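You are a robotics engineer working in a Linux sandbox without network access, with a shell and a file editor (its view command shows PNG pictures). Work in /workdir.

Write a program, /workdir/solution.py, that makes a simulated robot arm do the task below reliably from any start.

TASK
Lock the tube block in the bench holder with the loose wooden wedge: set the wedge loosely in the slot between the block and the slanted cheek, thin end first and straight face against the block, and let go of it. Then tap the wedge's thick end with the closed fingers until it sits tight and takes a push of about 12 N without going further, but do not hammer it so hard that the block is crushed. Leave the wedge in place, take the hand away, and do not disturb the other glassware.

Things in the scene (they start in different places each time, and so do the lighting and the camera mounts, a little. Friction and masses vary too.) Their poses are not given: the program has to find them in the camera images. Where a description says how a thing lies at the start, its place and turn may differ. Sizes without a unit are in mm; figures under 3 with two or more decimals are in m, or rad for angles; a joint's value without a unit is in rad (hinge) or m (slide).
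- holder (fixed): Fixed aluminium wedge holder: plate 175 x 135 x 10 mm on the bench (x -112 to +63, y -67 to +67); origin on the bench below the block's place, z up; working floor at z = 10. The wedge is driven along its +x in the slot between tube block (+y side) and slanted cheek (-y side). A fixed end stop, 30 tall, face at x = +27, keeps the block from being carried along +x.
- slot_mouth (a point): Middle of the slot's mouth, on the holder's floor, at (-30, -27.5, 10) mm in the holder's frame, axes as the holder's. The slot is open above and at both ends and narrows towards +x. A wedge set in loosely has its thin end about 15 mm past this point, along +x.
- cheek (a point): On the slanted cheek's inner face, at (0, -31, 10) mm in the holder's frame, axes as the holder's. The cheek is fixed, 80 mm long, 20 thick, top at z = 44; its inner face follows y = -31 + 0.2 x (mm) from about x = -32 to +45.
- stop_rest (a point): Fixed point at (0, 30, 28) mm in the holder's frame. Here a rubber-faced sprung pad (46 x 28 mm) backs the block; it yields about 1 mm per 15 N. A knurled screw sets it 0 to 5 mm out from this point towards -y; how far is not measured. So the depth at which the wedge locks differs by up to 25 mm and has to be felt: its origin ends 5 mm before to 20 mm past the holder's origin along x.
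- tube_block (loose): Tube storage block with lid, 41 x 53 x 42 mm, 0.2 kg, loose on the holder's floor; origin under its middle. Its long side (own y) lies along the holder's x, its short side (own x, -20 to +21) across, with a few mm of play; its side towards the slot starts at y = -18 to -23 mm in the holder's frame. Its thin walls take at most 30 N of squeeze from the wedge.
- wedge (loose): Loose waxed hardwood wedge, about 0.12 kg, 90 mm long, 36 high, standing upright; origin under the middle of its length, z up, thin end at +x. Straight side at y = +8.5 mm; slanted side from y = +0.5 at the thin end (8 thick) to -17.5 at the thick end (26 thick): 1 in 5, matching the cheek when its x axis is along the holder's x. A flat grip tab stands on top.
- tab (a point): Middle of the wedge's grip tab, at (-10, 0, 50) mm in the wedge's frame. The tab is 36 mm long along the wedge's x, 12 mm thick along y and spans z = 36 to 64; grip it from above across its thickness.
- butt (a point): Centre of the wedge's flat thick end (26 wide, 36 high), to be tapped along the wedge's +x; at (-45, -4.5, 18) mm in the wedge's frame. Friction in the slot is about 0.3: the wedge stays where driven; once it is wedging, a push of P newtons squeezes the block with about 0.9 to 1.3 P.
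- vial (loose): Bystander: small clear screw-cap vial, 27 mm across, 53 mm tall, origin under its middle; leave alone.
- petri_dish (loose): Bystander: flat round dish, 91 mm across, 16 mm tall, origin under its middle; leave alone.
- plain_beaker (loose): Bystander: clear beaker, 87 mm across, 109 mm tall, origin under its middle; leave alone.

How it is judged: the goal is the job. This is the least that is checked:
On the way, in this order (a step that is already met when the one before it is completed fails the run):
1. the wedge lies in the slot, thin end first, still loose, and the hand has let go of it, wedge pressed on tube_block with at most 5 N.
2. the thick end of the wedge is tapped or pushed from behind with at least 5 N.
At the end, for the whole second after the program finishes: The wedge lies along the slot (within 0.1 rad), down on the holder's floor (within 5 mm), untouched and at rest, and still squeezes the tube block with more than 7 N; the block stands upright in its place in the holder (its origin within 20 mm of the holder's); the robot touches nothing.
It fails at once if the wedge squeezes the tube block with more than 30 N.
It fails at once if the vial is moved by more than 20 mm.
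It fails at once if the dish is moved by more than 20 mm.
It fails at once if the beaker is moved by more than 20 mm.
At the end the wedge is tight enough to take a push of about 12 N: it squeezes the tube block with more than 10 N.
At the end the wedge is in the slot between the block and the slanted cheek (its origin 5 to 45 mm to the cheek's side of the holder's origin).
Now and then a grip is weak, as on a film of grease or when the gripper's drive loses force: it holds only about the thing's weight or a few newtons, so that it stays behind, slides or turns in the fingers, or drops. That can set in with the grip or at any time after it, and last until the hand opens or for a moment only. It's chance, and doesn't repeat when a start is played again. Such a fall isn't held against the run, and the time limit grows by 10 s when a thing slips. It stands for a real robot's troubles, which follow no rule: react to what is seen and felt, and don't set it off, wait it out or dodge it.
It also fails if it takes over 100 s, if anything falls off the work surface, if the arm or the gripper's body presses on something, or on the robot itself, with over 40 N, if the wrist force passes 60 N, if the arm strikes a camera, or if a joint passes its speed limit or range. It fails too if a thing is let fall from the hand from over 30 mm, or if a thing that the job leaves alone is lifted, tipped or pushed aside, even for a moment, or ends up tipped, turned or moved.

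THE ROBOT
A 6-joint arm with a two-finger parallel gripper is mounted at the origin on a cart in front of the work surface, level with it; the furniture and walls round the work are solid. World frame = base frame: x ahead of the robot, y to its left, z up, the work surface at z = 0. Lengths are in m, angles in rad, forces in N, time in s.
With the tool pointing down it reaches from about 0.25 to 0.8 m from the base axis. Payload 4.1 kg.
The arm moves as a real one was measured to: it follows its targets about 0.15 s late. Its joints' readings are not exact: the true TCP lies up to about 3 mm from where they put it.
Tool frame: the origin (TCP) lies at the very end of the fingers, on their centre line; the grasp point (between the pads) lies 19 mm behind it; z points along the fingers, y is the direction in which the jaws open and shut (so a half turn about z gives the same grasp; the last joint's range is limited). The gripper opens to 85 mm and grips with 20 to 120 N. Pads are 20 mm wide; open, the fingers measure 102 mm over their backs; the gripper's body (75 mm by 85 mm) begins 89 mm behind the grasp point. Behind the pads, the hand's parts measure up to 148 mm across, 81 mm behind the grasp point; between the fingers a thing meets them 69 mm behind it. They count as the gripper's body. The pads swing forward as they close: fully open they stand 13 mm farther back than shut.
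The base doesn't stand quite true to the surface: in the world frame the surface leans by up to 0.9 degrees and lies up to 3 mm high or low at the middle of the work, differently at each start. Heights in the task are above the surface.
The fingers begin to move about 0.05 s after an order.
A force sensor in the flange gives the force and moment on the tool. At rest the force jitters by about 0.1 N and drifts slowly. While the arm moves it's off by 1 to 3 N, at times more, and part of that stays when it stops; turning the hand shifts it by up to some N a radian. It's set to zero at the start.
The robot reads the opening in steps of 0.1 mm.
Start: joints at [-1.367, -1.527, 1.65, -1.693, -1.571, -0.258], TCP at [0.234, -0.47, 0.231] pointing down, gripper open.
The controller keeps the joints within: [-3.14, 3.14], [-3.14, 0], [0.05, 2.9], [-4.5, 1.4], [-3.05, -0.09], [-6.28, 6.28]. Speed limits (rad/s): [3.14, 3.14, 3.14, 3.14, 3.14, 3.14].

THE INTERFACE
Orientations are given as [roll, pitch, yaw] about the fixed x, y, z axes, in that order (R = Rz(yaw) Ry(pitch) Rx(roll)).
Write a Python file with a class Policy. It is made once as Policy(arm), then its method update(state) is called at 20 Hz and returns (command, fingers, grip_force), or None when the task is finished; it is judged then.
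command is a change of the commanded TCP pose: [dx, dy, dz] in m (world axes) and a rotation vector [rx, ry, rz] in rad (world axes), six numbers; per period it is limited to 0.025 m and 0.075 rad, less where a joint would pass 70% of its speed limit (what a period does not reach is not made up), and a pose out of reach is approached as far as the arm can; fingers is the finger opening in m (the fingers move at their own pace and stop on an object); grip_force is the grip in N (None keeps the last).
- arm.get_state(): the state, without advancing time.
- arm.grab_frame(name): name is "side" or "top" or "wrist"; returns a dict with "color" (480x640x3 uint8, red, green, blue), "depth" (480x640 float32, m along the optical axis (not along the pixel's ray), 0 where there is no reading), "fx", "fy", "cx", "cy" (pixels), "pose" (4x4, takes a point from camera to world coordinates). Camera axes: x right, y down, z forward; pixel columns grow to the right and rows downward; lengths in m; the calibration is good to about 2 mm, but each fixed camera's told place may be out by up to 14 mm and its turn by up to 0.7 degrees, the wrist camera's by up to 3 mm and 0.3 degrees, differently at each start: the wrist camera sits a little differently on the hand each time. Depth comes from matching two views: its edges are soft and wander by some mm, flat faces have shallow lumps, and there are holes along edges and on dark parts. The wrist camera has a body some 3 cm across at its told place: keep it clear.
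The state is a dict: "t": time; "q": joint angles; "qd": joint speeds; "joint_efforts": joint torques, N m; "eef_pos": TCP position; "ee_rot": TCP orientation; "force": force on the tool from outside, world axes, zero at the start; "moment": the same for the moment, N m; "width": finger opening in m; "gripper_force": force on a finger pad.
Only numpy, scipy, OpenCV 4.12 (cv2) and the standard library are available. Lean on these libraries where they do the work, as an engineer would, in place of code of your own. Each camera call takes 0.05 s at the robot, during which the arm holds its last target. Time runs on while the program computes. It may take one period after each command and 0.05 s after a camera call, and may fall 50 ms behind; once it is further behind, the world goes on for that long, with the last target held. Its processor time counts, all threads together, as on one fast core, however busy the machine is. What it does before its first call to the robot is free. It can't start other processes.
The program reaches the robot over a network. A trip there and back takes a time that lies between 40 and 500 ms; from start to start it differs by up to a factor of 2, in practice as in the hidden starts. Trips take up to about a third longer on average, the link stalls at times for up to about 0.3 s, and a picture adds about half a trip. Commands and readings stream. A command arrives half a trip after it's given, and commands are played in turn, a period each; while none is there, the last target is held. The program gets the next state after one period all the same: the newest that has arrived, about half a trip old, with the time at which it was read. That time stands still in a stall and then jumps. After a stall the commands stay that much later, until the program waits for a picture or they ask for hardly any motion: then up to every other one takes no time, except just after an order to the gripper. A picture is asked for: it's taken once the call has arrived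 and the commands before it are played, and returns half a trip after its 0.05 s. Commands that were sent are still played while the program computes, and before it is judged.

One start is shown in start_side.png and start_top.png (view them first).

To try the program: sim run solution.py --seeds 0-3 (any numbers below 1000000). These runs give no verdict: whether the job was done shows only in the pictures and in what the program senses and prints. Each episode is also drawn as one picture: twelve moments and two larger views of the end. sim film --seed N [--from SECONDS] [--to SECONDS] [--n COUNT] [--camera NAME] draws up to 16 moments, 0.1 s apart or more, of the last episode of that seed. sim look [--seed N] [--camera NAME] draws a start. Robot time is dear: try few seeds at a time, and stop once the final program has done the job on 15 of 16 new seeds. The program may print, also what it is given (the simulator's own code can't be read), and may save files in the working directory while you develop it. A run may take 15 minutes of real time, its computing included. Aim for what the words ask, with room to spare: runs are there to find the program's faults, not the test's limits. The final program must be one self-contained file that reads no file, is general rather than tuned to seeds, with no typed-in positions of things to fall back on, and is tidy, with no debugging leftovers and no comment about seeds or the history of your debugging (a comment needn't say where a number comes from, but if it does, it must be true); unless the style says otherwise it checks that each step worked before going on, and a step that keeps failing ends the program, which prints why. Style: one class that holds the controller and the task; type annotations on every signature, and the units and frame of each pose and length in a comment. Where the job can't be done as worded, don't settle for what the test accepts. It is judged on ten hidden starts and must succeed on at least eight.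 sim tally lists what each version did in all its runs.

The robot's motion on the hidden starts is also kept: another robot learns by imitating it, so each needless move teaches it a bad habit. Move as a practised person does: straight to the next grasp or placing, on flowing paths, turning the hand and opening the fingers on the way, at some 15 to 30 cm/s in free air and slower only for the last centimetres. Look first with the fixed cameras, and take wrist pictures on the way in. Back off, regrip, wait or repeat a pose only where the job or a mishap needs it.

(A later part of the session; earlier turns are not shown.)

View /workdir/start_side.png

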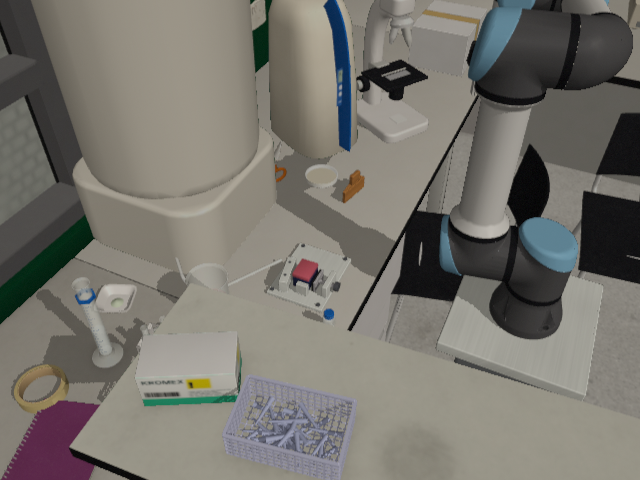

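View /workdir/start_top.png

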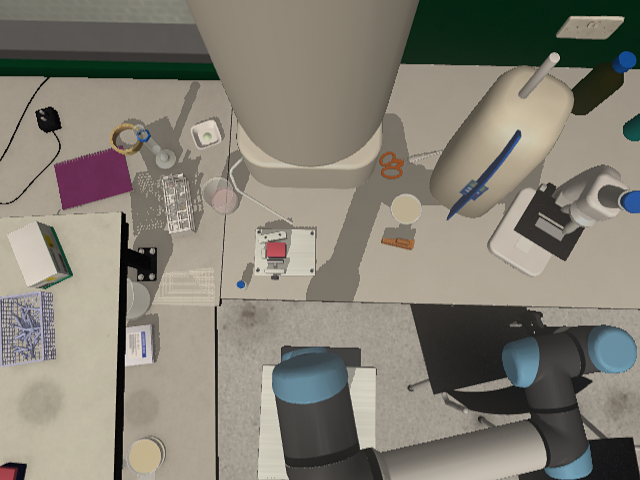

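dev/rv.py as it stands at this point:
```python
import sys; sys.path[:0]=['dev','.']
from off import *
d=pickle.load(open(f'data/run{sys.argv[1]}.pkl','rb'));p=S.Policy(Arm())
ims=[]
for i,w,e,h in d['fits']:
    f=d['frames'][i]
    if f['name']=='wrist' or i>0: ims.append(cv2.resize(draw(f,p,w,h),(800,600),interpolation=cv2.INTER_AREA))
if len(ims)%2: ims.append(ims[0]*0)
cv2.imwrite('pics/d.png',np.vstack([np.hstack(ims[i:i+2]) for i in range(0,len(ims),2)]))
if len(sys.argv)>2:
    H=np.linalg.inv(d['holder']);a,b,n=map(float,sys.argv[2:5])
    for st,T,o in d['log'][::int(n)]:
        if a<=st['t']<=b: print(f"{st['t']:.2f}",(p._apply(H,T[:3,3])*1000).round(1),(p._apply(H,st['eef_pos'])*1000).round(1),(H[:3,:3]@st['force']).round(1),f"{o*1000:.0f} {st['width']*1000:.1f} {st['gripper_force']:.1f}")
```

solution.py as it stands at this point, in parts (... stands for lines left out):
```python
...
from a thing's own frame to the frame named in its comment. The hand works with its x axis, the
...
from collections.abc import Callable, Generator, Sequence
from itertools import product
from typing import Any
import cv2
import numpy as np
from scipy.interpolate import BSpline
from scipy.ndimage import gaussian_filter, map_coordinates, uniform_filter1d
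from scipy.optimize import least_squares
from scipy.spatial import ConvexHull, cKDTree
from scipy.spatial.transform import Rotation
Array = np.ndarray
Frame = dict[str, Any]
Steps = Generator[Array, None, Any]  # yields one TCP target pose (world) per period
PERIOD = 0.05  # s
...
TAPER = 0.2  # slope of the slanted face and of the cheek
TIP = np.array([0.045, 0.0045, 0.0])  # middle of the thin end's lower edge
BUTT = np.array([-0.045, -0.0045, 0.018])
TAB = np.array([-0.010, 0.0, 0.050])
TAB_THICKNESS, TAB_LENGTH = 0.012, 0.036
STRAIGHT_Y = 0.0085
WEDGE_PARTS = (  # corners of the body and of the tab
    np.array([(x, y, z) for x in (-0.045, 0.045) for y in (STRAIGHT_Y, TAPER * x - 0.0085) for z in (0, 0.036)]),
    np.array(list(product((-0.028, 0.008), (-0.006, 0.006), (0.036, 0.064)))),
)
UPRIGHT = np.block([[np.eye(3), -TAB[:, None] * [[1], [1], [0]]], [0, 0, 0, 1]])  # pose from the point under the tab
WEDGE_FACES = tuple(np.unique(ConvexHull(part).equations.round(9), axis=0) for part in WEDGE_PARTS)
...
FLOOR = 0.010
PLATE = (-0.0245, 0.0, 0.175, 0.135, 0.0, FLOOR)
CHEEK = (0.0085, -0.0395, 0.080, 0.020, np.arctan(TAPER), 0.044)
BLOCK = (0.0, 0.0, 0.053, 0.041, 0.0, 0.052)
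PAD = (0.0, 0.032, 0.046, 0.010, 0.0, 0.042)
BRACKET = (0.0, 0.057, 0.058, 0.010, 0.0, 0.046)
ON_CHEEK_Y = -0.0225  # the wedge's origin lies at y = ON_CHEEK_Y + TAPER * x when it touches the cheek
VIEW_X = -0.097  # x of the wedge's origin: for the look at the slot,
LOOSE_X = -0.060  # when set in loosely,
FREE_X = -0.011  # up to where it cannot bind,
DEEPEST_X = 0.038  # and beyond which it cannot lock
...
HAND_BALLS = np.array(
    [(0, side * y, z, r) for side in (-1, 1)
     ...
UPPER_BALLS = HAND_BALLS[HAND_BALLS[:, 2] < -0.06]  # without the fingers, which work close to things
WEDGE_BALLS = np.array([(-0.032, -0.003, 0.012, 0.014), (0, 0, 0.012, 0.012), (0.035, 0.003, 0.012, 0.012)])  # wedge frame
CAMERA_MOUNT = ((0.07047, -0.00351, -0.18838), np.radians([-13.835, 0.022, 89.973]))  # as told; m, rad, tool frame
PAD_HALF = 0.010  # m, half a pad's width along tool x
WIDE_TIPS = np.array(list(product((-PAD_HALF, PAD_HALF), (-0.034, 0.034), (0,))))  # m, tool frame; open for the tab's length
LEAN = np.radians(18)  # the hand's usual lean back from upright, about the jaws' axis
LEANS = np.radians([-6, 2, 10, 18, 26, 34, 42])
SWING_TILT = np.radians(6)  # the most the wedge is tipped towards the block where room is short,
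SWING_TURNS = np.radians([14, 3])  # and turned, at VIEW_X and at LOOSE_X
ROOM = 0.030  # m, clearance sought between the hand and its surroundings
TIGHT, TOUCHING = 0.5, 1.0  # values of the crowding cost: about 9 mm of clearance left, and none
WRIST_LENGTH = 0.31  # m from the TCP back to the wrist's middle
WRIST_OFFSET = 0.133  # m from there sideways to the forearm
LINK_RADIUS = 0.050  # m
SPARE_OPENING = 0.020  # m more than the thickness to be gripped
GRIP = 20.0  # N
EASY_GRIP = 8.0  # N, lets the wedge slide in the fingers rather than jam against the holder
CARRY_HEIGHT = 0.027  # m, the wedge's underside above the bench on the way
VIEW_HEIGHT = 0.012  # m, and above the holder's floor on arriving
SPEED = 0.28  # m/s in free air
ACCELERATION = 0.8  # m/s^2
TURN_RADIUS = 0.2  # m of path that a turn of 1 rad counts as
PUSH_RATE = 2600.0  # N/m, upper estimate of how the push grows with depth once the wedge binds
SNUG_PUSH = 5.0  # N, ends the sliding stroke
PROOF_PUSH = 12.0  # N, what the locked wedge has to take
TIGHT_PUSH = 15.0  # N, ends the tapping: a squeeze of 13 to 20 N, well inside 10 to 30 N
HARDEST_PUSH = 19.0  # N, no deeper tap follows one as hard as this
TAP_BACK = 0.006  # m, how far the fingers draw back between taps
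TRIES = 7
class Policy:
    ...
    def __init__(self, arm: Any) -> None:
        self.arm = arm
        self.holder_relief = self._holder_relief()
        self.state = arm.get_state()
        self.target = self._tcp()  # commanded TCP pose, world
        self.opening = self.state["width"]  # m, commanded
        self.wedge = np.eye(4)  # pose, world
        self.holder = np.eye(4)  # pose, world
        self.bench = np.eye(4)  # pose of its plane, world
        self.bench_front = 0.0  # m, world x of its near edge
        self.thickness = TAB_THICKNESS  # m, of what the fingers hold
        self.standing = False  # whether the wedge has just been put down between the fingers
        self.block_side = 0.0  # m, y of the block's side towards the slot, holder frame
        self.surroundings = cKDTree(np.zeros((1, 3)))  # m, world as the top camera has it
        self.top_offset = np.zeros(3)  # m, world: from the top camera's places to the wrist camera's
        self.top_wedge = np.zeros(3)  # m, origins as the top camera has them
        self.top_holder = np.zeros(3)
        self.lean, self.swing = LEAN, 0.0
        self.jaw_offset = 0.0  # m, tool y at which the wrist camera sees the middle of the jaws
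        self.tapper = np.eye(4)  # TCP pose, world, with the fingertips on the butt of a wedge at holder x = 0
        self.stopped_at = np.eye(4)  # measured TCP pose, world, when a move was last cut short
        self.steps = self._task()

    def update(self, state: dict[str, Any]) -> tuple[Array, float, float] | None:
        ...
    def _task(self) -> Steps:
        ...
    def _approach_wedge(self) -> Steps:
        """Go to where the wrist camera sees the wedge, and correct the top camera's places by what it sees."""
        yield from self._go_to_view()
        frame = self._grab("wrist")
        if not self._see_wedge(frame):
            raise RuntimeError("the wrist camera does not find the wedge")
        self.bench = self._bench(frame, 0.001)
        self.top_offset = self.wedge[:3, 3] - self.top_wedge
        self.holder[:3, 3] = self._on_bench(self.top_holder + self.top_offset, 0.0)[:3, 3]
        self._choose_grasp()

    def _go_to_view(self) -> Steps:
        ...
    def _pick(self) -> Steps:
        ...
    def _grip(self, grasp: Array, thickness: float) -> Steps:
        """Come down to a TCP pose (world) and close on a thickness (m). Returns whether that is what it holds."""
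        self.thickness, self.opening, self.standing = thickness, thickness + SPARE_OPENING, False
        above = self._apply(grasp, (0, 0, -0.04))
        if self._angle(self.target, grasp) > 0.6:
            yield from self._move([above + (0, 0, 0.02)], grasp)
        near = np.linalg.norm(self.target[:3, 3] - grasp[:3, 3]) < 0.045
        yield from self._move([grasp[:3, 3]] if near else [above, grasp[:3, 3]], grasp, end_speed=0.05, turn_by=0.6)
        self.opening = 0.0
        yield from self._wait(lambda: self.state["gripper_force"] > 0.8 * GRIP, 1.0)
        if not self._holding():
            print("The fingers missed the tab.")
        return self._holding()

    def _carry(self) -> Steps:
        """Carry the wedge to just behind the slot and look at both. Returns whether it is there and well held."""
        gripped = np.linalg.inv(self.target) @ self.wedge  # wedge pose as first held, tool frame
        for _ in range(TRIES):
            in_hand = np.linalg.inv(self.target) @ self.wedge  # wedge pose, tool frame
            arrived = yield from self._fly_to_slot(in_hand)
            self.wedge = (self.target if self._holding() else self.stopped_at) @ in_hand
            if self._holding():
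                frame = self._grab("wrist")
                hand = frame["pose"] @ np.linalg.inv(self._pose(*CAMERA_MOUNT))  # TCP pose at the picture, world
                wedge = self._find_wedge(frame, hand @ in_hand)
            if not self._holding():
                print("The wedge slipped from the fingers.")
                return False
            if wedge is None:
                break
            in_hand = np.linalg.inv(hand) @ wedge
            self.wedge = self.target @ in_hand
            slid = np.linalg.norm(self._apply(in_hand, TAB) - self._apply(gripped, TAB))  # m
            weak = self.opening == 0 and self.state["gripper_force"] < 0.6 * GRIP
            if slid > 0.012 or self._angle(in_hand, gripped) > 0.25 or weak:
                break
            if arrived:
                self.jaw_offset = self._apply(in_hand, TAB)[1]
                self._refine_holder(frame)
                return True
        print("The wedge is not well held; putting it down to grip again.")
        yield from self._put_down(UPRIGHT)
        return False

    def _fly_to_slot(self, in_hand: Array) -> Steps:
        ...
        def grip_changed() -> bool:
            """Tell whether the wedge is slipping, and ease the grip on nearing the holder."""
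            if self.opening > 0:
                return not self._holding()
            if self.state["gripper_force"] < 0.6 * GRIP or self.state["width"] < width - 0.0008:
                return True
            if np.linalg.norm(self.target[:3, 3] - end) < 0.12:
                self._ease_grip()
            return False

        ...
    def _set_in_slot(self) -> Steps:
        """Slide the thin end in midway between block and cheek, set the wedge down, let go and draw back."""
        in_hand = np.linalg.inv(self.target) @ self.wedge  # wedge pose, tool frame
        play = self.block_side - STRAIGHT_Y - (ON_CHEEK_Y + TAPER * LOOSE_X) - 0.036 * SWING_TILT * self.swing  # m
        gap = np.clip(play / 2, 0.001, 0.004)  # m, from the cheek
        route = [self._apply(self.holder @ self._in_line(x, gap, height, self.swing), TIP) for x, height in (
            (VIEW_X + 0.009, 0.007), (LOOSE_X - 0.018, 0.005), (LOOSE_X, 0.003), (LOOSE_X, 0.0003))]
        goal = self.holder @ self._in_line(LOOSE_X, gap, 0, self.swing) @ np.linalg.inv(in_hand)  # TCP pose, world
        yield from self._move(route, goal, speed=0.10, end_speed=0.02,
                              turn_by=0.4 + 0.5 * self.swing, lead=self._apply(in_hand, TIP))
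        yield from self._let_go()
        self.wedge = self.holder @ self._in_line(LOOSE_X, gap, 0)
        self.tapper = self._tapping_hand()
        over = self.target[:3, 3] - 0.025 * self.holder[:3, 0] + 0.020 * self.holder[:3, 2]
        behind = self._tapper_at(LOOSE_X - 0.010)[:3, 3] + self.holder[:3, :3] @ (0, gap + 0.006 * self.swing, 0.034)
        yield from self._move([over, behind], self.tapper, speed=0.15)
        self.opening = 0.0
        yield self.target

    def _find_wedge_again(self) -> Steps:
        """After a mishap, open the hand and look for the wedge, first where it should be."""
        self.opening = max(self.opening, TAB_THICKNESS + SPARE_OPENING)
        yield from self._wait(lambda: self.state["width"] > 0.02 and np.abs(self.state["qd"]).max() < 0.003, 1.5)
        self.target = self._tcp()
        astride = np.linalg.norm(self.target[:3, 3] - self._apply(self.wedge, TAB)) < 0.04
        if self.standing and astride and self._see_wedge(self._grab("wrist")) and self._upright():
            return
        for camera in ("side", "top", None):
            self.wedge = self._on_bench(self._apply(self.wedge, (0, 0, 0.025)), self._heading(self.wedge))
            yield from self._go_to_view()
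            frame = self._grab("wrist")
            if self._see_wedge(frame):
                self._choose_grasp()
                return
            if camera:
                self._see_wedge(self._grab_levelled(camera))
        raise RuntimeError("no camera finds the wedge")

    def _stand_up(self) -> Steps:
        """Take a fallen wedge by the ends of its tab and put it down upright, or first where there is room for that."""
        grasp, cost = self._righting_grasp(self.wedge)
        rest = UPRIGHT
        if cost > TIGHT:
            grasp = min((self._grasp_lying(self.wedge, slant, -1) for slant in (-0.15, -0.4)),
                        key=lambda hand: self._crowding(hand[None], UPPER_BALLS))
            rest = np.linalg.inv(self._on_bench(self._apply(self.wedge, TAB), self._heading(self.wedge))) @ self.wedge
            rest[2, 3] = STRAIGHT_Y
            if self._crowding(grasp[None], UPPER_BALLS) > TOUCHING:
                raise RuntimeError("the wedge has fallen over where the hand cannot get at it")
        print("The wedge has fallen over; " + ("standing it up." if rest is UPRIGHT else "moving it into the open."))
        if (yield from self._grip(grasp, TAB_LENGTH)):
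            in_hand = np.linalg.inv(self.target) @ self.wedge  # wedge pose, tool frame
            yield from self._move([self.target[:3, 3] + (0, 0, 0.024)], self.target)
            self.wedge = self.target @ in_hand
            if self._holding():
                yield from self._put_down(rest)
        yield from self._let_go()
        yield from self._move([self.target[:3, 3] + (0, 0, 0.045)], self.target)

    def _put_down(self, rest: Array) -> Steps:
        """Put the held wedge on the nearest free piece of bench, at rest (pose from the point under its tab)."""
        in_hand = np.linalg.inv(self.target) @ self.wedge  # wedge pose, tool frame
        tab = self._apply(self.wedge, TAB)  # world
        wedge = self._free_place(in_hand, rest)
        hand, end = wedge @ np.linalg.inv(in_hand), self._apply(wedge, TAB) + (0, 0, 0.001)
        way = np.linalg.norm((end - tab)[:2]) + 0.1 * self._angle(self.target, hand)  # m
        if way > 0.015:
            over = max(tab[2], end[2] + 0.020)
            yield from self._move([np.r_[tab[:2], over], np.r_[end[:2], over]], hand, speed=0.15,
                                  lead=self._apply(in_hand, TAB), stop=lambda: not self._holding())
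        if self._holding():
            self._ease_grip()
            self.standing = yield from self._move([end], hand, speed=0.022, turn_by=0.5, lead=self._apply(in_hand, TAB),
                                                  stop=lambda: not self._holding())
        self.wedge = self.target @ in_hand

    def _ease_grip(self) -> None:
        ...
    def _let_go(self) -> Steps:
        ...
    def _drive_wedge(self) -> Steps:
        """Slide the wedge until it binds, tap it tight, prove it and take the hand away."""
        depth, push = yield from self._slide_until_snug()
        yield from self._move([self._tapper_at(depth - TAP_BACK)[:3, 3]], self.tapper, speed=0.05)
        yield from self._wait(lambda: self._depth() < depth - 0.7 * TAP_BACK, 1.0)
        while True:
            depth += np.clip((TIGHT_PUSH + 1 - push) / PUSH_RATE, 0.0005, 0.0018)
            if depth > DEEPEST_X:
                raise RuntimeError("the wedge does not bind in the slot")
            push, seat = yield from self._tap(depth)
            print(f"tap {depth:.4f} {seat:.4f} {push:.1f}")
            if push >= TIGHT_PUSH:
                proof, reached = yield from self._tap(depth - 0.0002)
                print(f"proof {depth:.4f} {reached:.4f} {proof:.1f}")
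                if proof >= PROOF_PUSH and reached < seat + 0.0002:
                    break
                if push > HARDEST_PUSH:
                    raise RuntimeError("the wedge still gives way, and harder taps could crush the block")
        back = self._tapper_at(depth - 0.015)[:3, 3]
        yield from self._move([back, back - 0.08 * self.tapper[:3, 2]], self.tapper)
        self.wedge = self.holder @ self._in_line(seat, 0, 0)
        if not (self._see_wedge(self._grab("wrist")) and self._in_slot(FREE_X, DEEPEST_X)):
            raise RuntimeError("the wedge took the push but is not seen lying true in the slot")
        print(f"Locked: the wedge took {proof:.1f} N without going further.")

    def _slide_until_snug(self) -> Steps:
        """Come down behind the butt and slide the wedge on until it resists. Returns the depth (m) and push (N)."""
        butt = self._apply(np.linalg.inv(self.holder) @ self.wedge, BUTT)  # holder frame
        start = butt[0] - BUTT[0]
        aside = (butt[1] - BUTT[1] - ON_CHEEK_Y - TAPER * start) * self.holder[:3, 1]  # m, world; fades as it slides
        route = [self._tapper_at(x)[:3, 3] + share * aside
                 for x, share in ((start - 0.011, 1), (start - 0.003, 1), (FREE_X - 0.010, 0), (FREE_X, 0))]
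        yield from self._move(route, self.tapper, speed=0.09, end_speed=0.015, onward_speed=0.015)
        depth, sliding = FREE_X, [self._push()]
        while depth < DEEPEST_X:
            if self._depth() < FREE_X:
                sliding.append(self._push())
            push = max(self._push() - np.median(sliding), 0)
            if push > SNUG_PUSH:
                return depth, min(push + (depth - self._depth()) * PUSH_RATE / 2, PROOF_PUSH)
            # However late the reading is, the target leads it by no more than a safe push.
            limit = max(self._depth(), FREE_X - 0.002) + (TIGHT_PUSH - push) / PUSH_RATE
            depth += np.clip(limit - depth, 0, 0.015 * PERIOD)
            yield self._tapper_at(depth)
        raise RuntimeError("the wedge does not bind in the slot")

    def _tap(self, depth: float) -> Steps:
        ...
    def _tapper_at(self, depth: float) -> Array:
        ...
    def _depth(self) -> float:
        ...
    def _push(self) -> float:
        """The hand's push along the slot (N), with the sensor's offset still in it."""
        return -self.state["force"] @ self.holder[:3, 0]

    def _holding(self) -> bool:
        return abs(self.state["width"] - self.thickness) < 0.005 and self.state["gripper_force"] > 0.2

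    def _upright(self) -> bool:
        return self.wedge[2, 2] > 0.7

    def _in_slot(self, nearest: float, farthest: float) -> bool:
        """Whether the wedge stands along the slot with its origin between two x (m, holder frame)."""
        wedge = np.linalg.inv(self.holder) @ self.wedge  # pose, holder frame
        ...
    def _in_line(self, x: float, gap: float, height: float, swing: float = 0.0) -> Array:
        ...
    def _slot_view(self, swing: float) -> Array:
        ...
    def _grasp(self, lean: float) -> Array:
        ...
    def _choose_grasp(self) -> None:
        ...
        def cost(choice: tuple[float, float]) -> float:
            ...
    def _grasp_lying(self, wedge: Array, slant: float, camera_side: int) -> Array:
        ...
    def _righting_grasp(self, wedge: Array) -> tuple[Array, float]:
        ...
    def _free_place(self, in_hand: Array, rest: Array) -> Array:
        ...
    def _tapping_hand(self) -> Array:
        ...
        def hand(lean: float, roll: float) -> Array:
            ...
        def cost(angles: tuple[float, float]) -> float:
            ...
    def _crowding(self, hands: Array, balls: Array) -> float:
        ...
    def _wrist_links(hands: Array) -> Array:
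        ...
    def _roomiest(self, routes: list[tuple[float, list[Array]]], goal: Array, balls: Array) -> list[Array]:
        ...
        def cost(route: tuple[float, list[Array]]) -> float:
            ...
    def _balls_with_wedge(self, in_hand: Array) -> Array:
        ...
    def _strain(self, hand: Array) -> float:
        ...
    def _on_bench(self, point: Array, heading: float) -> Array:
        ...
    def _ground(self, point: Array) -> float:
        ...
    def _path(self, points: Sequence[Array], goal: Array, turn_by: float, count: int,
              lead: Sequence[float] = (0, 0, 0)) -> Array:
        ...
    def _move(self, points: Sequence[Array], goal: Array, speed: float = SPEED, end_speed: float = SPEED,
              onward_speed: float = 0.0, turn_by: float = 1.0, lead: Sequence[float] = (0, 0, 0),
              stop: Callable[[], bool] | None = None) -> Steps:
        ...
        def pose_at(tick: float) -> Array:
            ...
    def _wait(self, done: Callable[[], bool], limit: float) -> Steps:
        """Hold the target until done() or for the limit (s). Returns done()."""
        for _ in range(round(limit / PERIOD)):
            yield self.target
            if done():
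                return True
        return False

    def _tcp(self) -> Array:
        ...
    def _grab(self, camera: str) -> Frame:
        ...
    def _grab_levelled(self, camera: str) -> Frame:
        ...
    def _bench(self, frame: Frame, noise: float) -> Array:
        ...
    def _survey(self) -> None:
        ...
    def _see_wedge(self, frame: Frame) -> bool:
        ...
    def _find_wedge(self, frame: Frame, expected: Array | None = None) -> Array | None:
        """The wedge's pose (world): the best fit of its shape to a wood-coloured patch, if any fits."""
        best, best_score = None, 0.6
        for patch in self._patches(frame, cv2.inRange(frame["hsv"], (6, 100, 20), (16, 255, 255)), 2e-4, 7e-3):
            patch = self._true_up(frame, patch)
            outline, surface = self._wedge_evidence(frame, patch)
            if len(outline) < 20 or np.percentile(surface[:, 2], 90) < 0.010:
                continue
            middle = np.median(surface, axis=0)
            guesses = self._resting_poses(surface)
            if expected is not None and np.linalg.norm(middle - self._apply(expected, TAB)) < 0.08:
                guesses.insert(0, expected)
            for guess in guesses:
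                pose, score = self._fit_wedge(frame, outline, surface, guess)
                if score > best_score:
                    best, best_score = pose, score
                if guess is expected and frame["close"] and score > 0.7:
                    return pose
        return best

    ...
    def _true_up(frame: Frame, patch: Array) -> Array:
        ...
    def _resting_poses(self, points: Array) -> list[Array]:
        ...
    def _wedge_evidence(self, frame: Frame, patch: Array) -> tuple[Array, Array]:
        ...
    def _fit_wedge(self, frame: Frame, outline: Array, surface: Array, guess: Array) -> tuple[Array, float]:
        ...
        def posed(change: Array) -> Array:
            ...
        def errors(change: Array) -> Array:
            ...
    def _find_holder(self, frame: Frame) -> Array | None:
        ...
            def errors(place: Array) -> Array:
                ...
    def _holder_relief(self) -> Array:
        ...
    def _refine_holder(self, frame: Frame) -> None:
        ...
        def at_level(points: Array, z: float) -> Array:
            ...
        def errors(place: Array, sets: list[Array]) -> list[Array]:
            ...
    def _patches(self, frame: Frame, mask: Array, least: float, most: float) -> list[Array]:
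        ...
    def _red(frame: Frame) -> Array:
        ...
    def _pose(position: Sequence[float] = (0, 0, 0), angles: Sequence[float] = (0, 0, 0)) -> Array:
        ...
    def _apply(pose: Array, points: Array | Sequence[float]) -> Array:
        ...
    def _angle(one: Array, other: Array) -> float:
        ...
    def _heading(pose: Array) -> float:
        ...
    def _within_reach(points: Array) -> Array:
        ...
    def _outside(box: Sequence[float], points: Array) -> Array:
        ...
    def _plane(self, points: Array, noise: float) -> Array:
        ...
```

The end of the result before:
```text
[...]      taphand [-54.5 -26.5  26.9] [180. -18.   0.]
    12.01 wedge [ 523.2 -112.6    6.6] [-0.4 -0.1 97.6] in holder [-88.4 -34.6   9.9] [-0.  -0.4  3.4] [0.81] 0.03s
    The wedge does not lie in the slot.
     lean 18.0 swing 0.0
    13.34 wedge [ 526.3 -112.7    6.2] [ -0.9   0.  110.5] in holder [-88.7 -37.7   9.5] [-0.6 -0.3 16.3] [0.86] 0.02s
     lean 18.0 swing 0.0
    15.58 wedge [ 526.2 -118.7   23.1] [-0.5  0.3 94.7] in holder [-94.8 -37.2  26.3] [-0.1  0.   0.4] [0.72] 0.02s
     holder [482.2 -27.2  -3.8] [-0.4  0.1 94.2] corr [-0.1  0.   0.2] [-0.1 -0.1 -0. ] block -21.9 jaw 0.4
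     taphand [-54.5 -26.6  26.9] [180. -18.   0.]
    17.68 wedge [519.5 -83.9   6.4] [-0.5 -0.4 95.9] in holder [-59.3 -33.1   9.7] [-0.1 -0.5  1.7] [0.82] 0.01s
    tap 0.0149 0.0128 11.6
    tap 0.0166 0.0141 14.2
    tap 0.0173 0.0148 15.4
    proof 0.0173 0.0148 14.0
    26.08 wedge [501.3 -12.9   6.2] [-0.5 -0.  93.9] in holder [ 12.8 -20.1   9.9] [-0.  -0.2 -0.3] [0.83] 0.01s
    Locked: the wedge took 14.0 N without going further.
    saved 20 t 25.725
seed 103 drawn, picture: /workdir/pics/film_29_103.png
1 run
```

```bash
cd /workdir; python3 - <<'E'
exec(open('dev/ed.py').read())
rep("        self.opening = 0.0\n        yield self.target\n","")
rep("        yield from self._move(route, self.tapper, speed=0.09","        self.opening = 0.0\n        yield from self._move(route, self.tapper, speed=0.09")
rep('''self.state["width"] > 0.02 and np.abs(self.state["qd"]).max() < 0.003, 1.5)''','''self.state["width"] > self.opening - 0.002
                              and np.abs(self.state["qd"]).max() < 0.005, 1.5)''')
rep('''        yield from self._wait(lambda: self.state["gripper_force"] > 0.8 * GRIP, 1.0)
        if not self._holding():
            print("The fingers missed the tab.")
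        return self._holding()
''','''        yield from self._wait(lambda: self.state["width"] < thickness, 1.5)
        closed = self.state["t"]
        yield from self._wait(lambda: self._firm() or self.state["t"] > closed + 0.12, 0.6)
        if self._holding() and self._firm():
            return True
        print("The grip is weak." if self._holding() else "The fingers missed the tab.")
        self.astride = True
        return False
''')
rep('weak = self.opening == 0 and self.state["gripper_force"] < 0.6 * GRIP','weak = self.opening == 0 and not self._firm()')
rep('if self.state["gripper_force"] < 0.6 * GRIP or','if not self._firm() or')
rep("    def _upright(",'''    def _firm(self) -> bool:
        return self.state["gripper_force"] > 0.6 * GRIP

    def _upright(''')
rep('''        astride = np.linalg.norm(self.target[:3, 3] - self._apply(self.wedge, TAB)) < 0.04
        if self.standing and astride and''','''        astride, self.astride = self.astride, False
        if astride and''')
rep("        self.standing = False  # whether the wedge has just been put down between the fingers","        self.astride = False  # whether the wedge has been left standing between the fingers")
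rep("self.thickness, self.opening, self.standing = thickness, thickness + SPARE_OPENING, False","self.thickness, self.opening = thickness, thickness + SPARE_OPENING")
rep("self.standing = yield from","self.astride = yield from")
rep("        yield from self._move([self.target[:3, 3] + (0, 0, 0.045)], self.target)\n","        yield from self._move([self.target[:3, 3] + (0, 0, 0.045)], self.target)\n        self.astride = False\n")
rep('''            yield self.target
            if done():
                return True
        return False''','''            if done():
                return True
            yield self.target
        return done()''')
rep('''            print(f"tap {depth:.4f} {seat:.4f} {push:.1f}")\n''','')
rep('''                print(f"proof {depth:.4f} {reached:.4f} {proof:.1f}")\n''','')
rep('''                guesses.insert(0, expected)
''','''                swung = [expected @ self._pose(TAB, (0, pitch, 0)) @ self._pose(-TAB) for pitch in (0.45, -0.45)]
                guesses = [expected, *swung * frame["close"], *guesses]
''')
rep('''        if not self._see_wedge(frame):
            raise RuntimeError("the wrist camera does not find the wedge")
        self.bench = self._bench(frame, 0.001)
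''','''        self.bench = self._bench(frame, 0.001)
        if not self._see_wedge(frame):
            yield from self._find_wedge_again()
''')
save()
E
cat -n solution.py; python3 dev/rv.py 11
```

```text
     1	"""Lock the tube block in its holder with the wooden wedge.
     2	
     3	The top camera finds the wedge, the holder and what stands round them; the wrist camera refines
     4	each on the way in. The wedge is carried by its tab, set loosely in the slot and let go. The closed
     5	fingers then slide it up to the block and tap it home, each tap's depth set by the force of the last.
     6	
     7	Lengths are in m, angles in rad, forces in N and times in s. A pose is a 4x4 matrix that takes points
     8	from a thing's own frame to the frame named in its comment. The hand works with its x axis, the
     9	camera's side, towards the wedge's thin end, so that the camera sees both the thin end and the slot.
    10	"""
    11	from collections.abc import Callable, Generator, Sequence
    12	from itertools import product
    13	from typing import Any
    14	
    15	import cv2
    16	import numpy as np
    17	from scipy.interpolate import BSpline
    18	from scipy.ndimage import gaussian_filter, map_coordinates, uniform_filter1d
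    19	from scipy.optimize import least_squares
    20	from scipy.spatial import ConvexHull, cKDTree
    21	from scipy.spatial.transform import Rotation
    22	
    23	Array = np.ndarray
    24	Frame = dict[str, Any]
    25	Steps = Generator[Array, None, Any]  # yields one TCP target pose (world) per period
    26	
    27	PERIOD = 0.05  # s
    28	
    29	# Wedge: m, wedge frame.
    30	TAPER = 0.2  # slope of the slanted face and of the cheek
    31	TIP = np.array([0.045, 0.0045, 0.0])  # middle of the thin end's lower edge
    32	BUTT = np.array([-0.045, -0.0045, 0.018])
    33	TAB = np.array([-0.010, 0.0, 0.050])
    34	TAB_THICKNESS, TAB_LENGTH = 0.012, 0.036
    35	STRAIGHT_Y = 0.0085
    36	WEDGE_PARTS = (  # corners of the body and of the tab
    37	    np.array([(x, y, z) for x in (-0.045, 0.045) for y in (STRAIGHT_Y, TAPER * x - 0.0085) for z in (0, 0.036)]),
    38	    np.array(list(product((-0.028, 0.008), (-0.006, 0.006), (0.036, 0.064)))),
    39	)
    40	UPRIGHT = np.block([[np.eye(3), -TAB[:, None] * [[1], [1], [0]]], [0, 0, 0, 1]])  # pose from the point under the tab
    41	WEDGE_FACES = tuple(np.unique(ConvexHull(part).equations.round(9), axis=0) for part in WEDGE_PARTS)
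    42	
    43	# Holder: m, holder frame. A box is (middle x, middle y, length, width, turn in rad, top z).
    44	FLOOR = 0.010
    45	PLATE = (-0.0245, 0.0, 0.175, 0.135, 0.0, FLOOR)
    46	CHEEK = (0.0085, -0.0395, 0.080, 0.020, np.arctan(TAPER), 0.044)
    47	BLOCK = (0.0, 0.0, 0.053, 0.041, 0.0, 0.052)
    48	PAD = (0.0, 0.032, 0.046, 0.010, 0.0, 0.042)
    49	BRACKET = (0.0, 0.057, 0.058, 0.010, 0.0, 0.046)
    50	ON_CHEEK_Y = -0.0225  # the wedge's origin lies at y = ON_CHEEK_Y + TAPER * x when it touches the cheek
    51	VIEW_X = -0.097  # x of the wedge's origin: for the look at the slot,
    52	LOOSE_X = -0.060  # when set in loosely,
    53	FREE_X = -0.011  # up to where it cannot bind,
    54	DEEPEST_X = 0.038  # and beyond which it cannot lock
    55	
    56	# Hand: balls (x, y, z, radius) that fill the fingers, linkage, body, wrist and camera; m, tool frame.
    57	HAND_BALLS = np.array(
    58	    [(0, side * y, z, r) for side in (-1, 1)
    59	     for y, z, r in ((0.014, -0.012, 0.012), (0.022, -0.045, 0.018), (0.036, -0.075, 0.020), (0.046, -0.100, 0.021))]
    60	    + [(0, 0, z, 0.046) for z in np.arange(-0.14, -0.36, -0.04)] + [(0.07, 0, -0.19, 0.022)])
    61	UPPER_BALLS = HAND_BALLS[HAND_BALLS[:, 2] < -0.06]  # without the fingers, which work close to things
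    62	WEDGE_BALLS = np.array([(-0.032, -0.003, 0.012, 0.014), (0, 0, 0.012, 0.012), (0.035, 0.003, 0.012, 0.012)])  # wedge frame
    63	CAMERA_MOUNT = ((0.07047, -0.00351, -0.18838), np.radians([-13.835, 0.022, 89.973]))  # as told; m, rad, tool frame
    64	PAD_HALF = 0.010  # m, half a pad's width along tool x
    65	WIDE_TIPS = np.array(list(product((-PAD_HALF, PAD_HALF), (-0.034, 0.034), (0,))))  # m, tool frame; open for the tab's length
    66	LEAN = np.radians(18)  # the hand's usual lean back from upright, about the jaws' axis
    67	LEANS = np.radians([-6, 2, 10, 18, 26, 34, 42])
    68	SWING_TILT = np.radians(6)  # the most the wedge is tipped towards the block where room is short,
    69	SWING_TURNS = np.radians([14, 3])  # and turned, at VIEW_X and at LOOSE_X
    70	ROOM = 0.030  # m, clearance sought between the hand and its surroundings
    71	TIGHT, TOUCHING = 0.5, 1.0  # values of the crowding cost: about 9 mm of clearance left, and none
    72	WRIST_LENGTH = 0.31  # m from the TCP back to the wrist's middle
    73	WRIST_OFFSET = 0.133  # m from there sideways to the forearm
    74	LINK_RADIUS = 0.050  # m
    75	SPARE_OPENING = 0.020  # m more than the thickness to be gripped
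    76	GRIP = 20.0  # N
    77	EASY_GRIP = 8.0  # N, lets the wedge slide in the fingers rather than jam against the holder
    78	CARRY_HEIGHT = 0.027  # m, the wedge's underside above the bench on the way
    79	VIEW_HEIGHT = 0.012  # m, and above the holder's floor on arriving
    80	
    81	SPEED = 0.28  # m/s in free air
    82	ACCELERATION = 0.8  # m/s^2
    83	TURN_RADIUS = 0.2  # m of path that a turn of 1 rad counts as
    84	
    85	PUSH_RATE = 2600.0  # N/m, upper estimate of how the push grows with depth once the wedge binds
    86	SNUG_PUSH = 5.0  # N, ends the sliding stroke
    87	PROOF_PUSH = 12.0  # N, what the locked wedge has to take
    88	TIGHT_PUSH = 15.0  # N, ends the tapping: a squeeze of 13 to 20 N, well inside 10 to 30 N
    89	HARDEST_PUSH = 19.0  # N, no deeper tap follows one as hard as this
    90	TAP_BACK = 0.006  # m, how far the fingers draw back between taps
    91	TRIES = 7
    92	
    93	
    94	class Policy:
    95	    """Controller and task. The task is a generator of TCP targets that update() steps through."""
    96	
    97	    def __init__(self, arm: Any) -> None:
    98	        self.arm = arm
    99	        self.holder_relief = self._holder_relief()
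   100	        self.state = arm.get_state()
   101	        self.target = self._tcp()  # commanded TCP pose, world
   102	        self.opening = self.state["width"]  # m, commanded
   103	        self.wedge = np.eye(4)  # pose, world
   104	        self.holder = np.eye(4)  # pose, world
   105	        self.bench = np.eye(4)  # pose of its plane, world
   106	        self.bench_front = 0.0  # m, world x of its near edge
   107	        self.thickness = TAB_THICKNESS  # m, of what the fingers hold
   108	        self.astride = False  # whether the wedge has been left standing between the fingers
   109	        self.block_side = 0.0  # m, y of the block's side towards the slot, holder frame
   110	        self.surroundings = cKDTree(np.zeros((1, 3)))  # m, world as the top camera has it
   111	        self.top_offset = np.zeros(3)  # m, world: from the top camera's places to the wrist camera's
   112	        self.top_wedge = np.zeros(3)  # m, origins as the top camera has them
   113	        self.top_holder = np.zeros(3)
   114	        self.lean, self.swing = LEAN, 0.0
   115	        self.jaw_offset = 0.0  # m, tool y at which the wrist camera sees the middle of the jaws
   116	        self.tapper = np.eye(4)  # TCP pose, world, with the fingertips on the butt of a wedge at holder x = 0
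   117	        self.stopped_at = np.eye(4)  # measured TCP pose, world, when a move was last cut short
   118	        self.steps = self._task()
   119	
   120	    def update(self, state: dict[str, Any]) -> tuple[Array, float, float] | None:
   121	        self.state = state
   122	        try:
   123	            target = next(self.steps)
   124	        except StopIteration:
   125	            return None
   126	        except RuntimeError as failure:
   127	            print(f"Gave up: {failure}")
   128	            return None
   129	        turn = Rotation.from_matrix(target[:3, :3] @ self.target[:3, :3].T).as_rotvec()
   130	        command = np.r_[target[:3, 3] - self.target[:3, 3], turn]
   131	        self.target = target
   132	        return command, self.opening, GRIP
   133	
   134	    # ---------------------------------------------------------------- task
   135	
   136	    def _task(self) -> Steps:
   137	        self._survey()
   138	        yield from self._approach_wedge()
   139	        for _ in range(TRIES):
   140	            if not self._upright():
   141	                yield from self._stand_up()
   142	            elif (yield from self._pick()) and (yield from self._carry()):
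   143	                yield from self._set_in_slot()
   144	                if self._see_wedge(self._grab("wrist")) and self._in_slot(LOOSE_X - 0.008, FREE_X - 0.015):
   145	                    yield from self._drive_wedge()
   146	                    return
   147	                print("The wedge does not lie in the slot.")
   148	            yield from self._find_wedge_again()
   149	        raise RuntimeError(f"the wedge was not in the slot after {TRIES} tries")
   150	
   151	    def _approach_wedge(self) -> Steps:
   152	        """Go to where the wrist camera sees the wedge, and correct the top camera's places by what it sees."""
   153	        yield from self._go_to_view()
   154	        frame = self._grab("wrist")
   155	        self.bench = self._bench(frame, 0.001)
   156	        if not self._see_wedge(frame):
   157	            yield from self._find_wedge_again()
   158	        self.top_offset = self.wedge[:3, 3] - self.top_wedge
   159	        self.holder[:3, 3] = self._on_bench(self.top_holder + self.top_offset, 0.0)[:3, 3]
   160	        self._choose_grasp()
   161	
   162	    def _go_to_view(self) -> Steps:
   163	        """Move to a little above and behind the grasp, by the route with most room."""
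   164	        self._choose_grasp()
   165	        start = self.target[:3, 3]
   166	        view = self.wedge @ self._grasp(self.lean) @ self._pose((-0.02, 0, -0.07))  # TCP pose, world
   167	        left = self.wedge[:3, 1]
   168	        routes = []
   169	        for aside, bow in product((0, -0.02, 0.02, -0.04, 0.04), (0, -0.08, 0.08)):  # m, along the wedge's y
   170	            end = view[:3, 3] + aside * left
   171	            middle = (start + end) / 2 + bow * left
   172	            middle[2] = max(start[2], end[2])
   173	            rise = [np.r_[start[:2], end[2]]] if start[2] < end[2] - 0.01 else []
   174	            routes.append((abs(aside) * 2 + abs(bow) / 2, [start, *rise, middle, end]))
   175	        self.opening = TAB_THICKNESS + SPARE_OPENING
   176	        yield from self._move(self._roomiest(routes, view, HAND_BALLS), view)
   177	
   178	    def _pick(self) -> Steps:
   179	        """Close on the tab across its thickness. Returns whether it is between the pads."""
   180	        return (yield from self._grip(self.wedge @ self._grasp(self.lean), TAB_THICKNESS))
   181	
   182	    def _grip(self, grasp: Array, thickness: float) -> Steps:
   183	        """Come down to a TCP pose (world) and close on a thickness (m). Returns whether that is what it holds."""
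   184	        self.thickness, self.opening = thickness, thickness + SPARE_OPENING
   185	        above = self._apply(grasp, (0, 0, -0.04))
   186	        if self._angle(self.target, grasp) > 0.6:
   187	            yield from self._move([above + (0, 0, 0.02)], grasp)
   188	        near = np.linalg.norm(self.target[:3, 3] - grasp[:3, 3]) < 0.045
   189	        yield from self._move([grasp[:3, 3]] if near else [above, grasp[:3, 3]], grasp, end_speed=0.05, turn_by=0.6)
   190	        self.opening = 0.0
   191	        yield from self._wait(lambda: self.state["width"] < thickness, 1.5)
   192	        closed = self.state["t"]
   193	        yield from self._wait(lambda: self._firm() or self.state["t"] > closed + 0.12, 0.6)
   194	        if self._holding() and self._firm():
   195	            return True
   196	        print("The grip is weak." if self._holding() else "The fingers missed the tab.")
   197	        self.astride = True
   198	        return False
   199	
   200	    def _carry(self) -> Steps:
   201	        """Carry the wedge to just behind the slot and look at both. Returns whether it is there and well held."""
   202	        gripped = np.linalg.inv(self.target) @ self.wedge  # wedge pose as first held, tool frame
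   203	        for _ in range(TRIES):
   204	            in_hand = np.linalg.inv(self.target) @ self.wedge  # wedge pose, tool frame
   205	            arrived = yield from self._fly_to_slot(in_hand)
   206	            self.wedge = (self.target if self._holding() else self.stopped_at) @ in_hand
   207	            if self._holding():
   208	                frame = self._grab("wrist")
   209	                hand = frame["pose"] @ np.linalg.inv(self._pose(*CAMERA_MOUNT))  # TCP pose at the picture, world
   210	                wedge = self._find_wedge(frame, hand @ in_hand)
   211	            if not self._holding():
   212	                print("The wedge slipped from the fingers.")
   213	                return False
   214	            if wedge is None:
   215	                break
   216	            in_hand = np.linalg.inv(hand) @ wedge
   217	            self.wedge = self.target @ in_hand
   218	            slid = np.linalg.norm(self._apply(in_hand, TAB) - self._apply(gripped, TAB))  # m
   219	            weak = self.opening == 0 and not self._firm()
   220	            if slid > 0.012 or self._angle(in_hand, gripped) > 0.25 or weak:
   221	                break
   222	            if arrived:
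   223	                self.jaw_offset = self._apply(in_hand, TAB)[1]
   224	                self._refine_holder(frame)
   225	                return True
   226	        print("The wedge is not well held; putting it down to grip again.")
   227	        yield from self._put_down(UPRIGHT)
   228	        return False
   229	
   230	    def _fly_to_slot(self, in_hand: Array) -> Steps:
   231	        """Lift the wedge (pose in the tool frame) and take it behind the slot. Returns False if the grip changes."""
   232	        view = self._slot_view(self.swing) @ np.linalg.inv(in_hand)  # TCP pose, world
   233	        start, end = self.target[:3, 3], view[:3, 3]
   234	        height = self.wedge[2, 3] - self._ground(self.wedge[:3, 3])
   235	        raised = start + (0, 0, max(CARRY_HEIGHT - height, 0))
   236	        level = end + (0, 0, CARRY_HEIGHT - FLOOR - VIEW_HEIGHT)
   237	        across = np.cross((0, 0, 1), end - raised)
   238	        routes = []
   239	        for bow in (0, -0.1, 0.1, -0.2, 0.2, -0.35, 0.35, -0.6, 0.6):  # share of the distance
   240	            bends = [raised + share * (level - raised) + bow * across for share in (0.25, 0.75)]
   241	            onward = raised + (bends[0] - raised) * 0.03 / max(np.linalg.norm(bends[0] - raised), 0.06)
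   242	            routes.append((abs(bow) * np.linalg.norm(across), [start, raised, onward, *bends, end]))
   243	        route = self._roomiest(routes, view, self._balls_with_wedge(in_hand))
   244	        width = self.state["width"]
< truncated lines 245-711 >
...es = self._resting_poses(surface)
   712	            if expected is not None and np.linalg.norm(middle - self._apply(expected, TAB)) < 0.08:
   713	                swung = [expected @ self._pose(TAB, (0, pitch, 0)) @ self._pose(-TAB) for pitch in (0.45, -0.45)]
   714	                guesses = [expected, *swung * frame["close"], *guesses]
   715	            for guess in guesses:
   716	                pose, score = self._fit_wedge(frame, outline, surface, guess)
   717	                if score > best_score:
   718	                    best, best_score = pose, score
   719	                if guess is expected and frame["close"] and score > 0.7:
   720	                    return pose
   721	        return best
   722	
   723	    @staticmethod
   724	    def _true_up(frame: Frame, patch: Array) -> Array:
   725	        """The patch redrawn where its saturation has fallen most of the way to that of its background."""
   726	        hue, saturation, _ = cv2.split(frame["hsv"])
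   727	        near, wider = (cv2.dilate(patch, np.ones((size, size))) > 0 for size in (13, 19))
   728	        level = 0.4 * np.median(saturation[patch > 0]) + 0.6 * np.median(saturation[wider & ~near])
   729	        _, labels = cv2.connectedComponents((near & (saturation > level) & (hue > 5) & (hue < 20)).astype(np.uint8))
   730	        label = np.bincount(labels[patch > 0]).argmax()
   731	        return (labels == label).astype(np.uint8) if label else patch
   732	
   733	    def _resting_poses(self, points: Array) -> list[Array]:
   734	        """Poses (world) in which the wedge could rest so as to show these points (m, world)."""
   735	        top = np.percentile(points[:, 2], 93)
   736	        middle = np.median(points, axis=0)
   737	        axis = np.linalg.eigh(np.cov(points[:, :2].T))[1][:, 1]
   738	        yaws = np.arctan2(axis[1], axis[0]) + np.array([0, np.pi])
   739	        rests = []  # pose on a level surface, with the middle of what shows at the origin; height
   740	        if top > 0.032:
   741	            rests.append((self._pose((0.008, 0, 0)), 0.064))
   742	        if top < 0.050:
   743	            rests.append((self._pose((0.002, -0.025, STRAIGHT_Y), (-np.pi / 2, 0, 0)), 0.025))
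   744	            rests.append((self._pose((0.002, 0.025, STRAIGHT_Y), (np.pi / 2, np.arctan(TAPER), 0)), 0.025))
   745	        return [self._pose((*middle[:2], max(top - height, 0)), (0, 0, yaw)) @ rest for rest, height in rests for yaw in yaws]
   746	
   747	    def _wedge_evidence(self, frame: Frame, patch: Array) -> tuple[Array, Array]:
   748	        """A patch's outline where nothing hides it (pixels) and points on its surface (m, world)."""
   749	        depth = frame["depth"]
   750	        core = cv2.erode(patch, np.ones((7, 7) if frame["close"] else (2, 2))) > 0
   751	        surface = frame["points"][(core if core.sum() > 20 else patch > 0) & (depth > 0)]
   752	        outline = np.vstack(cv2.findContours(patch, cv2.RETR_EXTERNAL, cv2.CHAIN_APPROX_NONE)[0])[:, 0]
   753	        outline = outline[((outline > 0) & (outline < np.array(patch.shape[::-1]) - 1)).all(axis=1)]
   754	        if frame["close"]:
   755	            beside = np.where((cv2.dilate(patch, np.ones((9, 9))) > 0) | (depth == 0), 9, depth).astype(np.float32)
   756	            beside = cv2.erode(beside, np.ones((15, 15)))
   757	            own = cv2.erode(np.where(core & (depth > 0), depth, 9).astype(np.float32), np.ones((15, 15)))
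   758	            u, v = outline.T
   759	            outline = outline[(beside[v, u] > own[v, u] - 0.003) | (own[v, u] == 9)]
   760	        return outline[::len(outline) // 150 + 1].astype(float), surface[::len(surface) // 150 + 1].astype(float)
   761	
   762	    def _fit_wedge(self, frame: Frame, outline: Array, surface: Array, guess: Array) -> tuple[Array, float]:
   763	        """Fit the wedge's pose (world) to an outline (pixels) and surface points (m, world); also the share that fit."""
   764	        to_camera = np.linalg.inv(frame["pose"])
   765	        distance = self._apply(to_camera, surface)[:, 2].mean()  # m
   766	        depth_noise = 0.0005 + 0.005 * distance ** 2  # m
   767	        focal, centre = np.array([frame["fx"], frame["fy"]]), np.array([frame["cx"], frame["cy"]])
   768	        pivot = self._pose(self._apply(guess, (0, 0, 0.036)), (0, 0, self._heading(guess)))
   769	        from_pivot = np.linalg.inv(pivot) @ guess
   770	
   771	        def posed(change: Array) -> Array:
   772	            return pivot @ self._pose(change[:3], change[3:]) @ from_pivot
   773	
   774	        def errors(change: Array) -> Array:
   775	            pose = posed(change)
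   776	            off_outline, off_surface = [], []
   777	            local = (surface - pose[:3, 3]) @ pose[:3, :3]
   778	            for corners, faces in zip(WEDGE_PARTS, WEDGE_FACES):
   779	                seen = self._apply(to_camera @ pose, corners)
   780	                pixels = seen[:, :2] / seen[:, 2:] * focal + centre
   781	                hull = pixels[cv2.convexHull(pixels.astype(np.float32), returnPoints=False)[:, 0]]
   782	                normals = (np.roll(hull, -1, axis=0) - hull) @ [[0, -1], [1, 0]]
   783	                normals /= np.linalg.norm(normals, axis=1, keepdims=True)
   784	                off_outline.append((outline @ normals.T - (hull * normals).sum(axis=1)).max(axis=1))
   785	                off_surface.append((local @ faces[:, :3].T + faces[:, 3]).max(axis=1))
   786	            return np.r_[np.minimum(*off_outline) + 0.3, np.minimum(*off_surface) / depth_noise]
   787	
   788	        # Weights (1/m, 1/rad) that keep what the picture hardly shows as it is guessed.
   789	        hold = np.array([0, 0, 0, 400 * guess[2, 2] ** 2, 5, 0] if frame["close"] else [0, 0, 2000, 2000, 2000, 0])
   790	        change = np.zeros(6)
   791	        for loss in ("soft_l1", "cauchy"):
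   792	            change = least_squares(lambda c: np.r_[errors(c), np.tile(hold * c / 4, 16)], change, loss=loss,
   793	                                   x_scale=[0.001] * 3 + [0.03] * 3, max_nfev=15, ftol=1e-3).x
   794	        error = np.abs(errors(change))
   795	        return posed(change), float(np.mean(1 / (1 + (error / 2) ** 2)))
   796	
   797	    def _find_holder(self, frame: Frame) -> Array | None:
   798	        """The holder's rough pose (world): where its relief matches the heights round a red lid."""
   799	        best, best_error = None, 0.009  # m, mean error of height
   800	        for patch in self._patches(frame, self._red(frame), 1e-3, 5e-3):
   801	            lid = np.median(frame["points"][patch > 0], axis=0)
   802	            points = frame["points"][::2, ::2].reshape(-1, 3) - (*lid[:2], 0)
   803	            points = points[(np.abs(points) < (0.14, 0.14, 0.07)).all(axis=1)].astype(float)
   804	
   805	            def errors(place: Array) -> Array:
   806	                local = (points[:, :2] - place[:2]) @ self._pose(angles=(0, 0, place[2]))[:2, :2]
   807	                return map_coordinates(self.holder_relief, local.T / 0.002 + 100, order=1) - points[:, 2]
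   808	
   809	            yaw = min(np.radians(np.arange(-180, 180, 10)), key=lambda a: np.abs(errors(np.array([0, 0, a]))).mean())
   810	            fit = least_squares(errors, [0, 0, yaw], loss="soft_l1", f_scale=0.004, x_scale=[1, 1, 15], ftol=1e-4)
   811	            error = np.abs(fit.fun[fit.fun + points[:, 2] > FLOOR / 2]).mean()  # over the plate
   812	            if error < best_error:
   813	                best, best_error = self._pose((*(lid[:2] + fit.x[:2]), 0), (0, 0, fit.x[2])), error
   814	        return best
   815	
   816	    def _holder_relief(self) -> Array:
   817	        """The holder's heights (m) as a distant camera blurs them, on a 2 mm grid centred on its origin."""
   818	        grid = (np.moveaxis(np.mgrid[:201, :201], 0, -1) - 100) * 0.002
   819	        heights = [box[5] * (self._outside(box, grid) < 0) for box in (PLATE, CHEEK, BLOCK, PAD, BRACKET)]
   820	        return gaussian_filter(np.max(heights, axis=0), 2)
   821	
   822	    def _refine_holder(self, frame: Frame) -> None:
   823	        """Fit the holder's floor and the edges of its plate and cheek to a wrist picture; measure the block's side."""
   824	        local = self._apply(np.linalg.inv(self.holder), frame["points"][::5, ::5].reshape(-1, 3))
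   825	        on_floor = (self._outside(PLATE, local[:, :2]) < -0.012) & (np.abs(local[:, 2] - FLOOR) < 0.016)
   826	        if on_floor.sum() < 200:
   827	            raise RuntimeError("the wrist camera does not find the holder")
   828	        floor = self._plane(local[on_floor], 0.001)  # pose, holder frame
   829	        holder = self.holder @ floor @ self._pose((-floor[0, 3], -floor[1, 3], -FLOOR))
   830	        local = cv2.transform(frame["points"], np.linalg.inv(holder)[:3])  # m, holder frame
   831	        eye = self._apply(np.linalg.inv(holder), frame["pose"][:3, 3])
   832	        height = cv2.medianBlur(np.ascontiguousarray(local[..., 2]), 3)
   833	        highest = cv2.dilate(height, np.ones((15, 15)))
   834	
   835	        def at_level(points: Array, z: float) -> Array:
   836	            """Where the lines of sight to points cross the level z; m, holder frame."""
   837	            return (eye + (points - eye) * (z - eye[2]) / (points[:, 2:] - eye[2]))[:, :2]
   838	
   839	        edges = []
   840	        for box, drop in ((PLATE, 0.005), (CHEEK, 0.010)):  # m below the top at which a blurred edge is read
   841	            above = (height > box[5] - drop).astype(np.uint8)
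   842	            rim = (above > cv2.erode(above, np.ones((3, 3)))) & (np.abs(highest - box[5]) < 0.004)
   843	            edges.append(at_level(local[rim], box[5] - drop / 2))
   844	        place = np.zeros(3)  # x, y (m) and turn (rad) of the holder from its rough pose
   845	
   846	        def errors(place: Array, sets: list[Array]) -> list[Array]:
   847	            turn = self._pose(angles=(0, 0, place[2]))[:2, :2]
   848	            return [self._outside(box, (edge - place[:2]) @ turn) for box, edge in zip((PLATE, CHEEK), sets)]
   849	
   850	        for gate in (0.020, 0.008, 0.0025):  # m
   851	            near = [edge[np.abs(error) < gate] for edge, error in zip(edges, errors(place, edges))]
   852	            if min(map(len, near)) < 40:
   853	                raise RuntimeError("the wrist camera does not find the holder's edges")
   854	            place = least_squares(lambda p: np.concatenate(errors(p, near)), place, loss="soft_l1",
   855	                                  f_scale=0.0007, x_scale=[1, 1, 15], ftol=1e-4).x
   856	        correction = self._pose((*place[:2], 0), (0, 0, place[2]))
   857	        self.holder = holder @ correction
   858	        self.top_offset = self.holder[:3, 3] - self.top_holder
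   859	
   860	        lid = (at_level(local[(self._red(frame) > 0) & (height > 0.03)], BLOCK[5]) - place[:2]) @ correction[:2, :2]
   861	        lid = lid[(np.abs(lid - (-0.015, 0)) < (0.010, 0.035)).all(axis=1)]
   862	        if len(lid) < 200:
   863	            raise RuntimeError("the tube block is not in its place")
   864	        self.block_side = np.percentile(lid[:, 1], 1) - 0.0005
   865	
   866	    def _patches(self, frame: Frame, mask: Array, least: float, most: float) -> list[Array]:
   867	        """The mask's patches that lie low, within reach and between two areas (m^2), the largest first."""
   868	        _, labels, stats, _ = cv2.connectedComponentsWithStats(mask)
   869	        patches = []
   870	        for label in 1 + np.argsort(-stats[1:, cv2.CC_STAT_AREA]):
   871	            if stats[label, cv2.CC_STAT_AREA] < 40:
   872	                break
   873	            patch = labels == label
   874	            middle = np.median(frame["points"][patch], axis=0)
   875	            area = patch.sum() * (np.median(frame["depth"][patch]) / frame["fx"]) ** 2
   876	            if least < area < most and self._within_reach(middle) and -0.02 < middle[2] < 0.13:
   877	                patches.append(patch.astype(np.uint8))
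   878	        return patches
   879	
   880	    @staticmethod
   881	    def _red(frame: Frame) -> Array:
   882	        return cv2.inRange(frame["hsv"], (170, 85, 25), (180, 255, 255)) | cv2.inRange(frame["hsv"], (0, 85, 25), (3, 255, 255))
   883	
   884	    # ---------------------------------------------------------------- geometry
   885	
   886	    @staticmethod
   887	    def _pose(position: Sequence[float] = (0, 0, 0), angles: Sequence[float] = (0, 0, 0)) -> Array:
   888	        """Pose from a position (m) and roll, pitch, yaw (rad), in the caller's frame."""
   889	        pose = np.eye(4)
   890	        pose[:3, :3] = Rotation.from_euler("xyz", angles).as_matrix()
   891	        pose[:3, 3] = position
   892	        return pose
   893	
   894	    @staticmethod
   895	    def _apply(pose: Array, points: Array | Sequence[float]) -> Array:
   896	        """Points (m) taken from a pose's own frame to the frame it is given in."""
   897	        return np.asarray(points) @ pose[:3, :3].T + pose[:3, 3]
   898	
   899	    @staticmethod
   900	    def _angle(one: Array, other: Array) -> float:
   901	        """The turn (rad) between two poses in the same frame."""
   902	        return Rotation.from_matrix(one[:3, :3].T @ other[:3, :3]).magnitude()
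   903	
   904	    @staticmethod
   905	    def _heading(pose: Array) -> float:
   906	        """Direction (rad) of a pose's x axis about the z of the frame it is given in."""
   907	        return np.arctan2(pose[1, 0], pose[0, 0])
   908	
   909	    @staticmethod
   910	    def _within_reach(points: Array) -> Array:
   911	        """Which points (m, world) lie ahead of the robot where the hand can work."""
   912	        return (points[..., 0] > 0.25) & (np.hypot(points[..., 0], points[..., 1]) < 0.8)
   913	
   914	    @staticmethod
   915	    def _outside(box: Sequence[float], points: Array) -> Array:
   916	        """How far (m) points (x, y in the holder frame) lie outside a box's outline; negative inside."""
   917	        cos, sin = np.cos(box[4]), np.sin(box[4])
   918	        local = (points - box[:2]) @ [[cos, -sin], [sin, cos]]
   919	        return (np.abs(local) - np.array(box[2:4]) / 2).max(axis=-1)
   920	
   921	    def _plane(self, points: Array, noise: float) -> Array:
   922	        """Pose of the near-level plane that most points lie on, z along its normal; m, in the points' frame."""
   923	        middle = np.median(points, axis=0)
   924	        terms = np.c_[points[:, :2] - middle[:2], np.ones(len(points))]
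   925	        slope = np.array([0, 0, middle[2]])
   926	        for gate in noise * np.array([5, 3, 2, 2]):
   927	            near = np.abs(terms @ slope - points[:, 2]) < gate
   928	            slope = np.linalg.lstsq(terms[near], points[near, 2], rcond=None)[0]
   929	        return self._pose((*middle[:2], slope[2]), (np.arctan(slope[1]), -np.arctan(slope[0]), 0))
```

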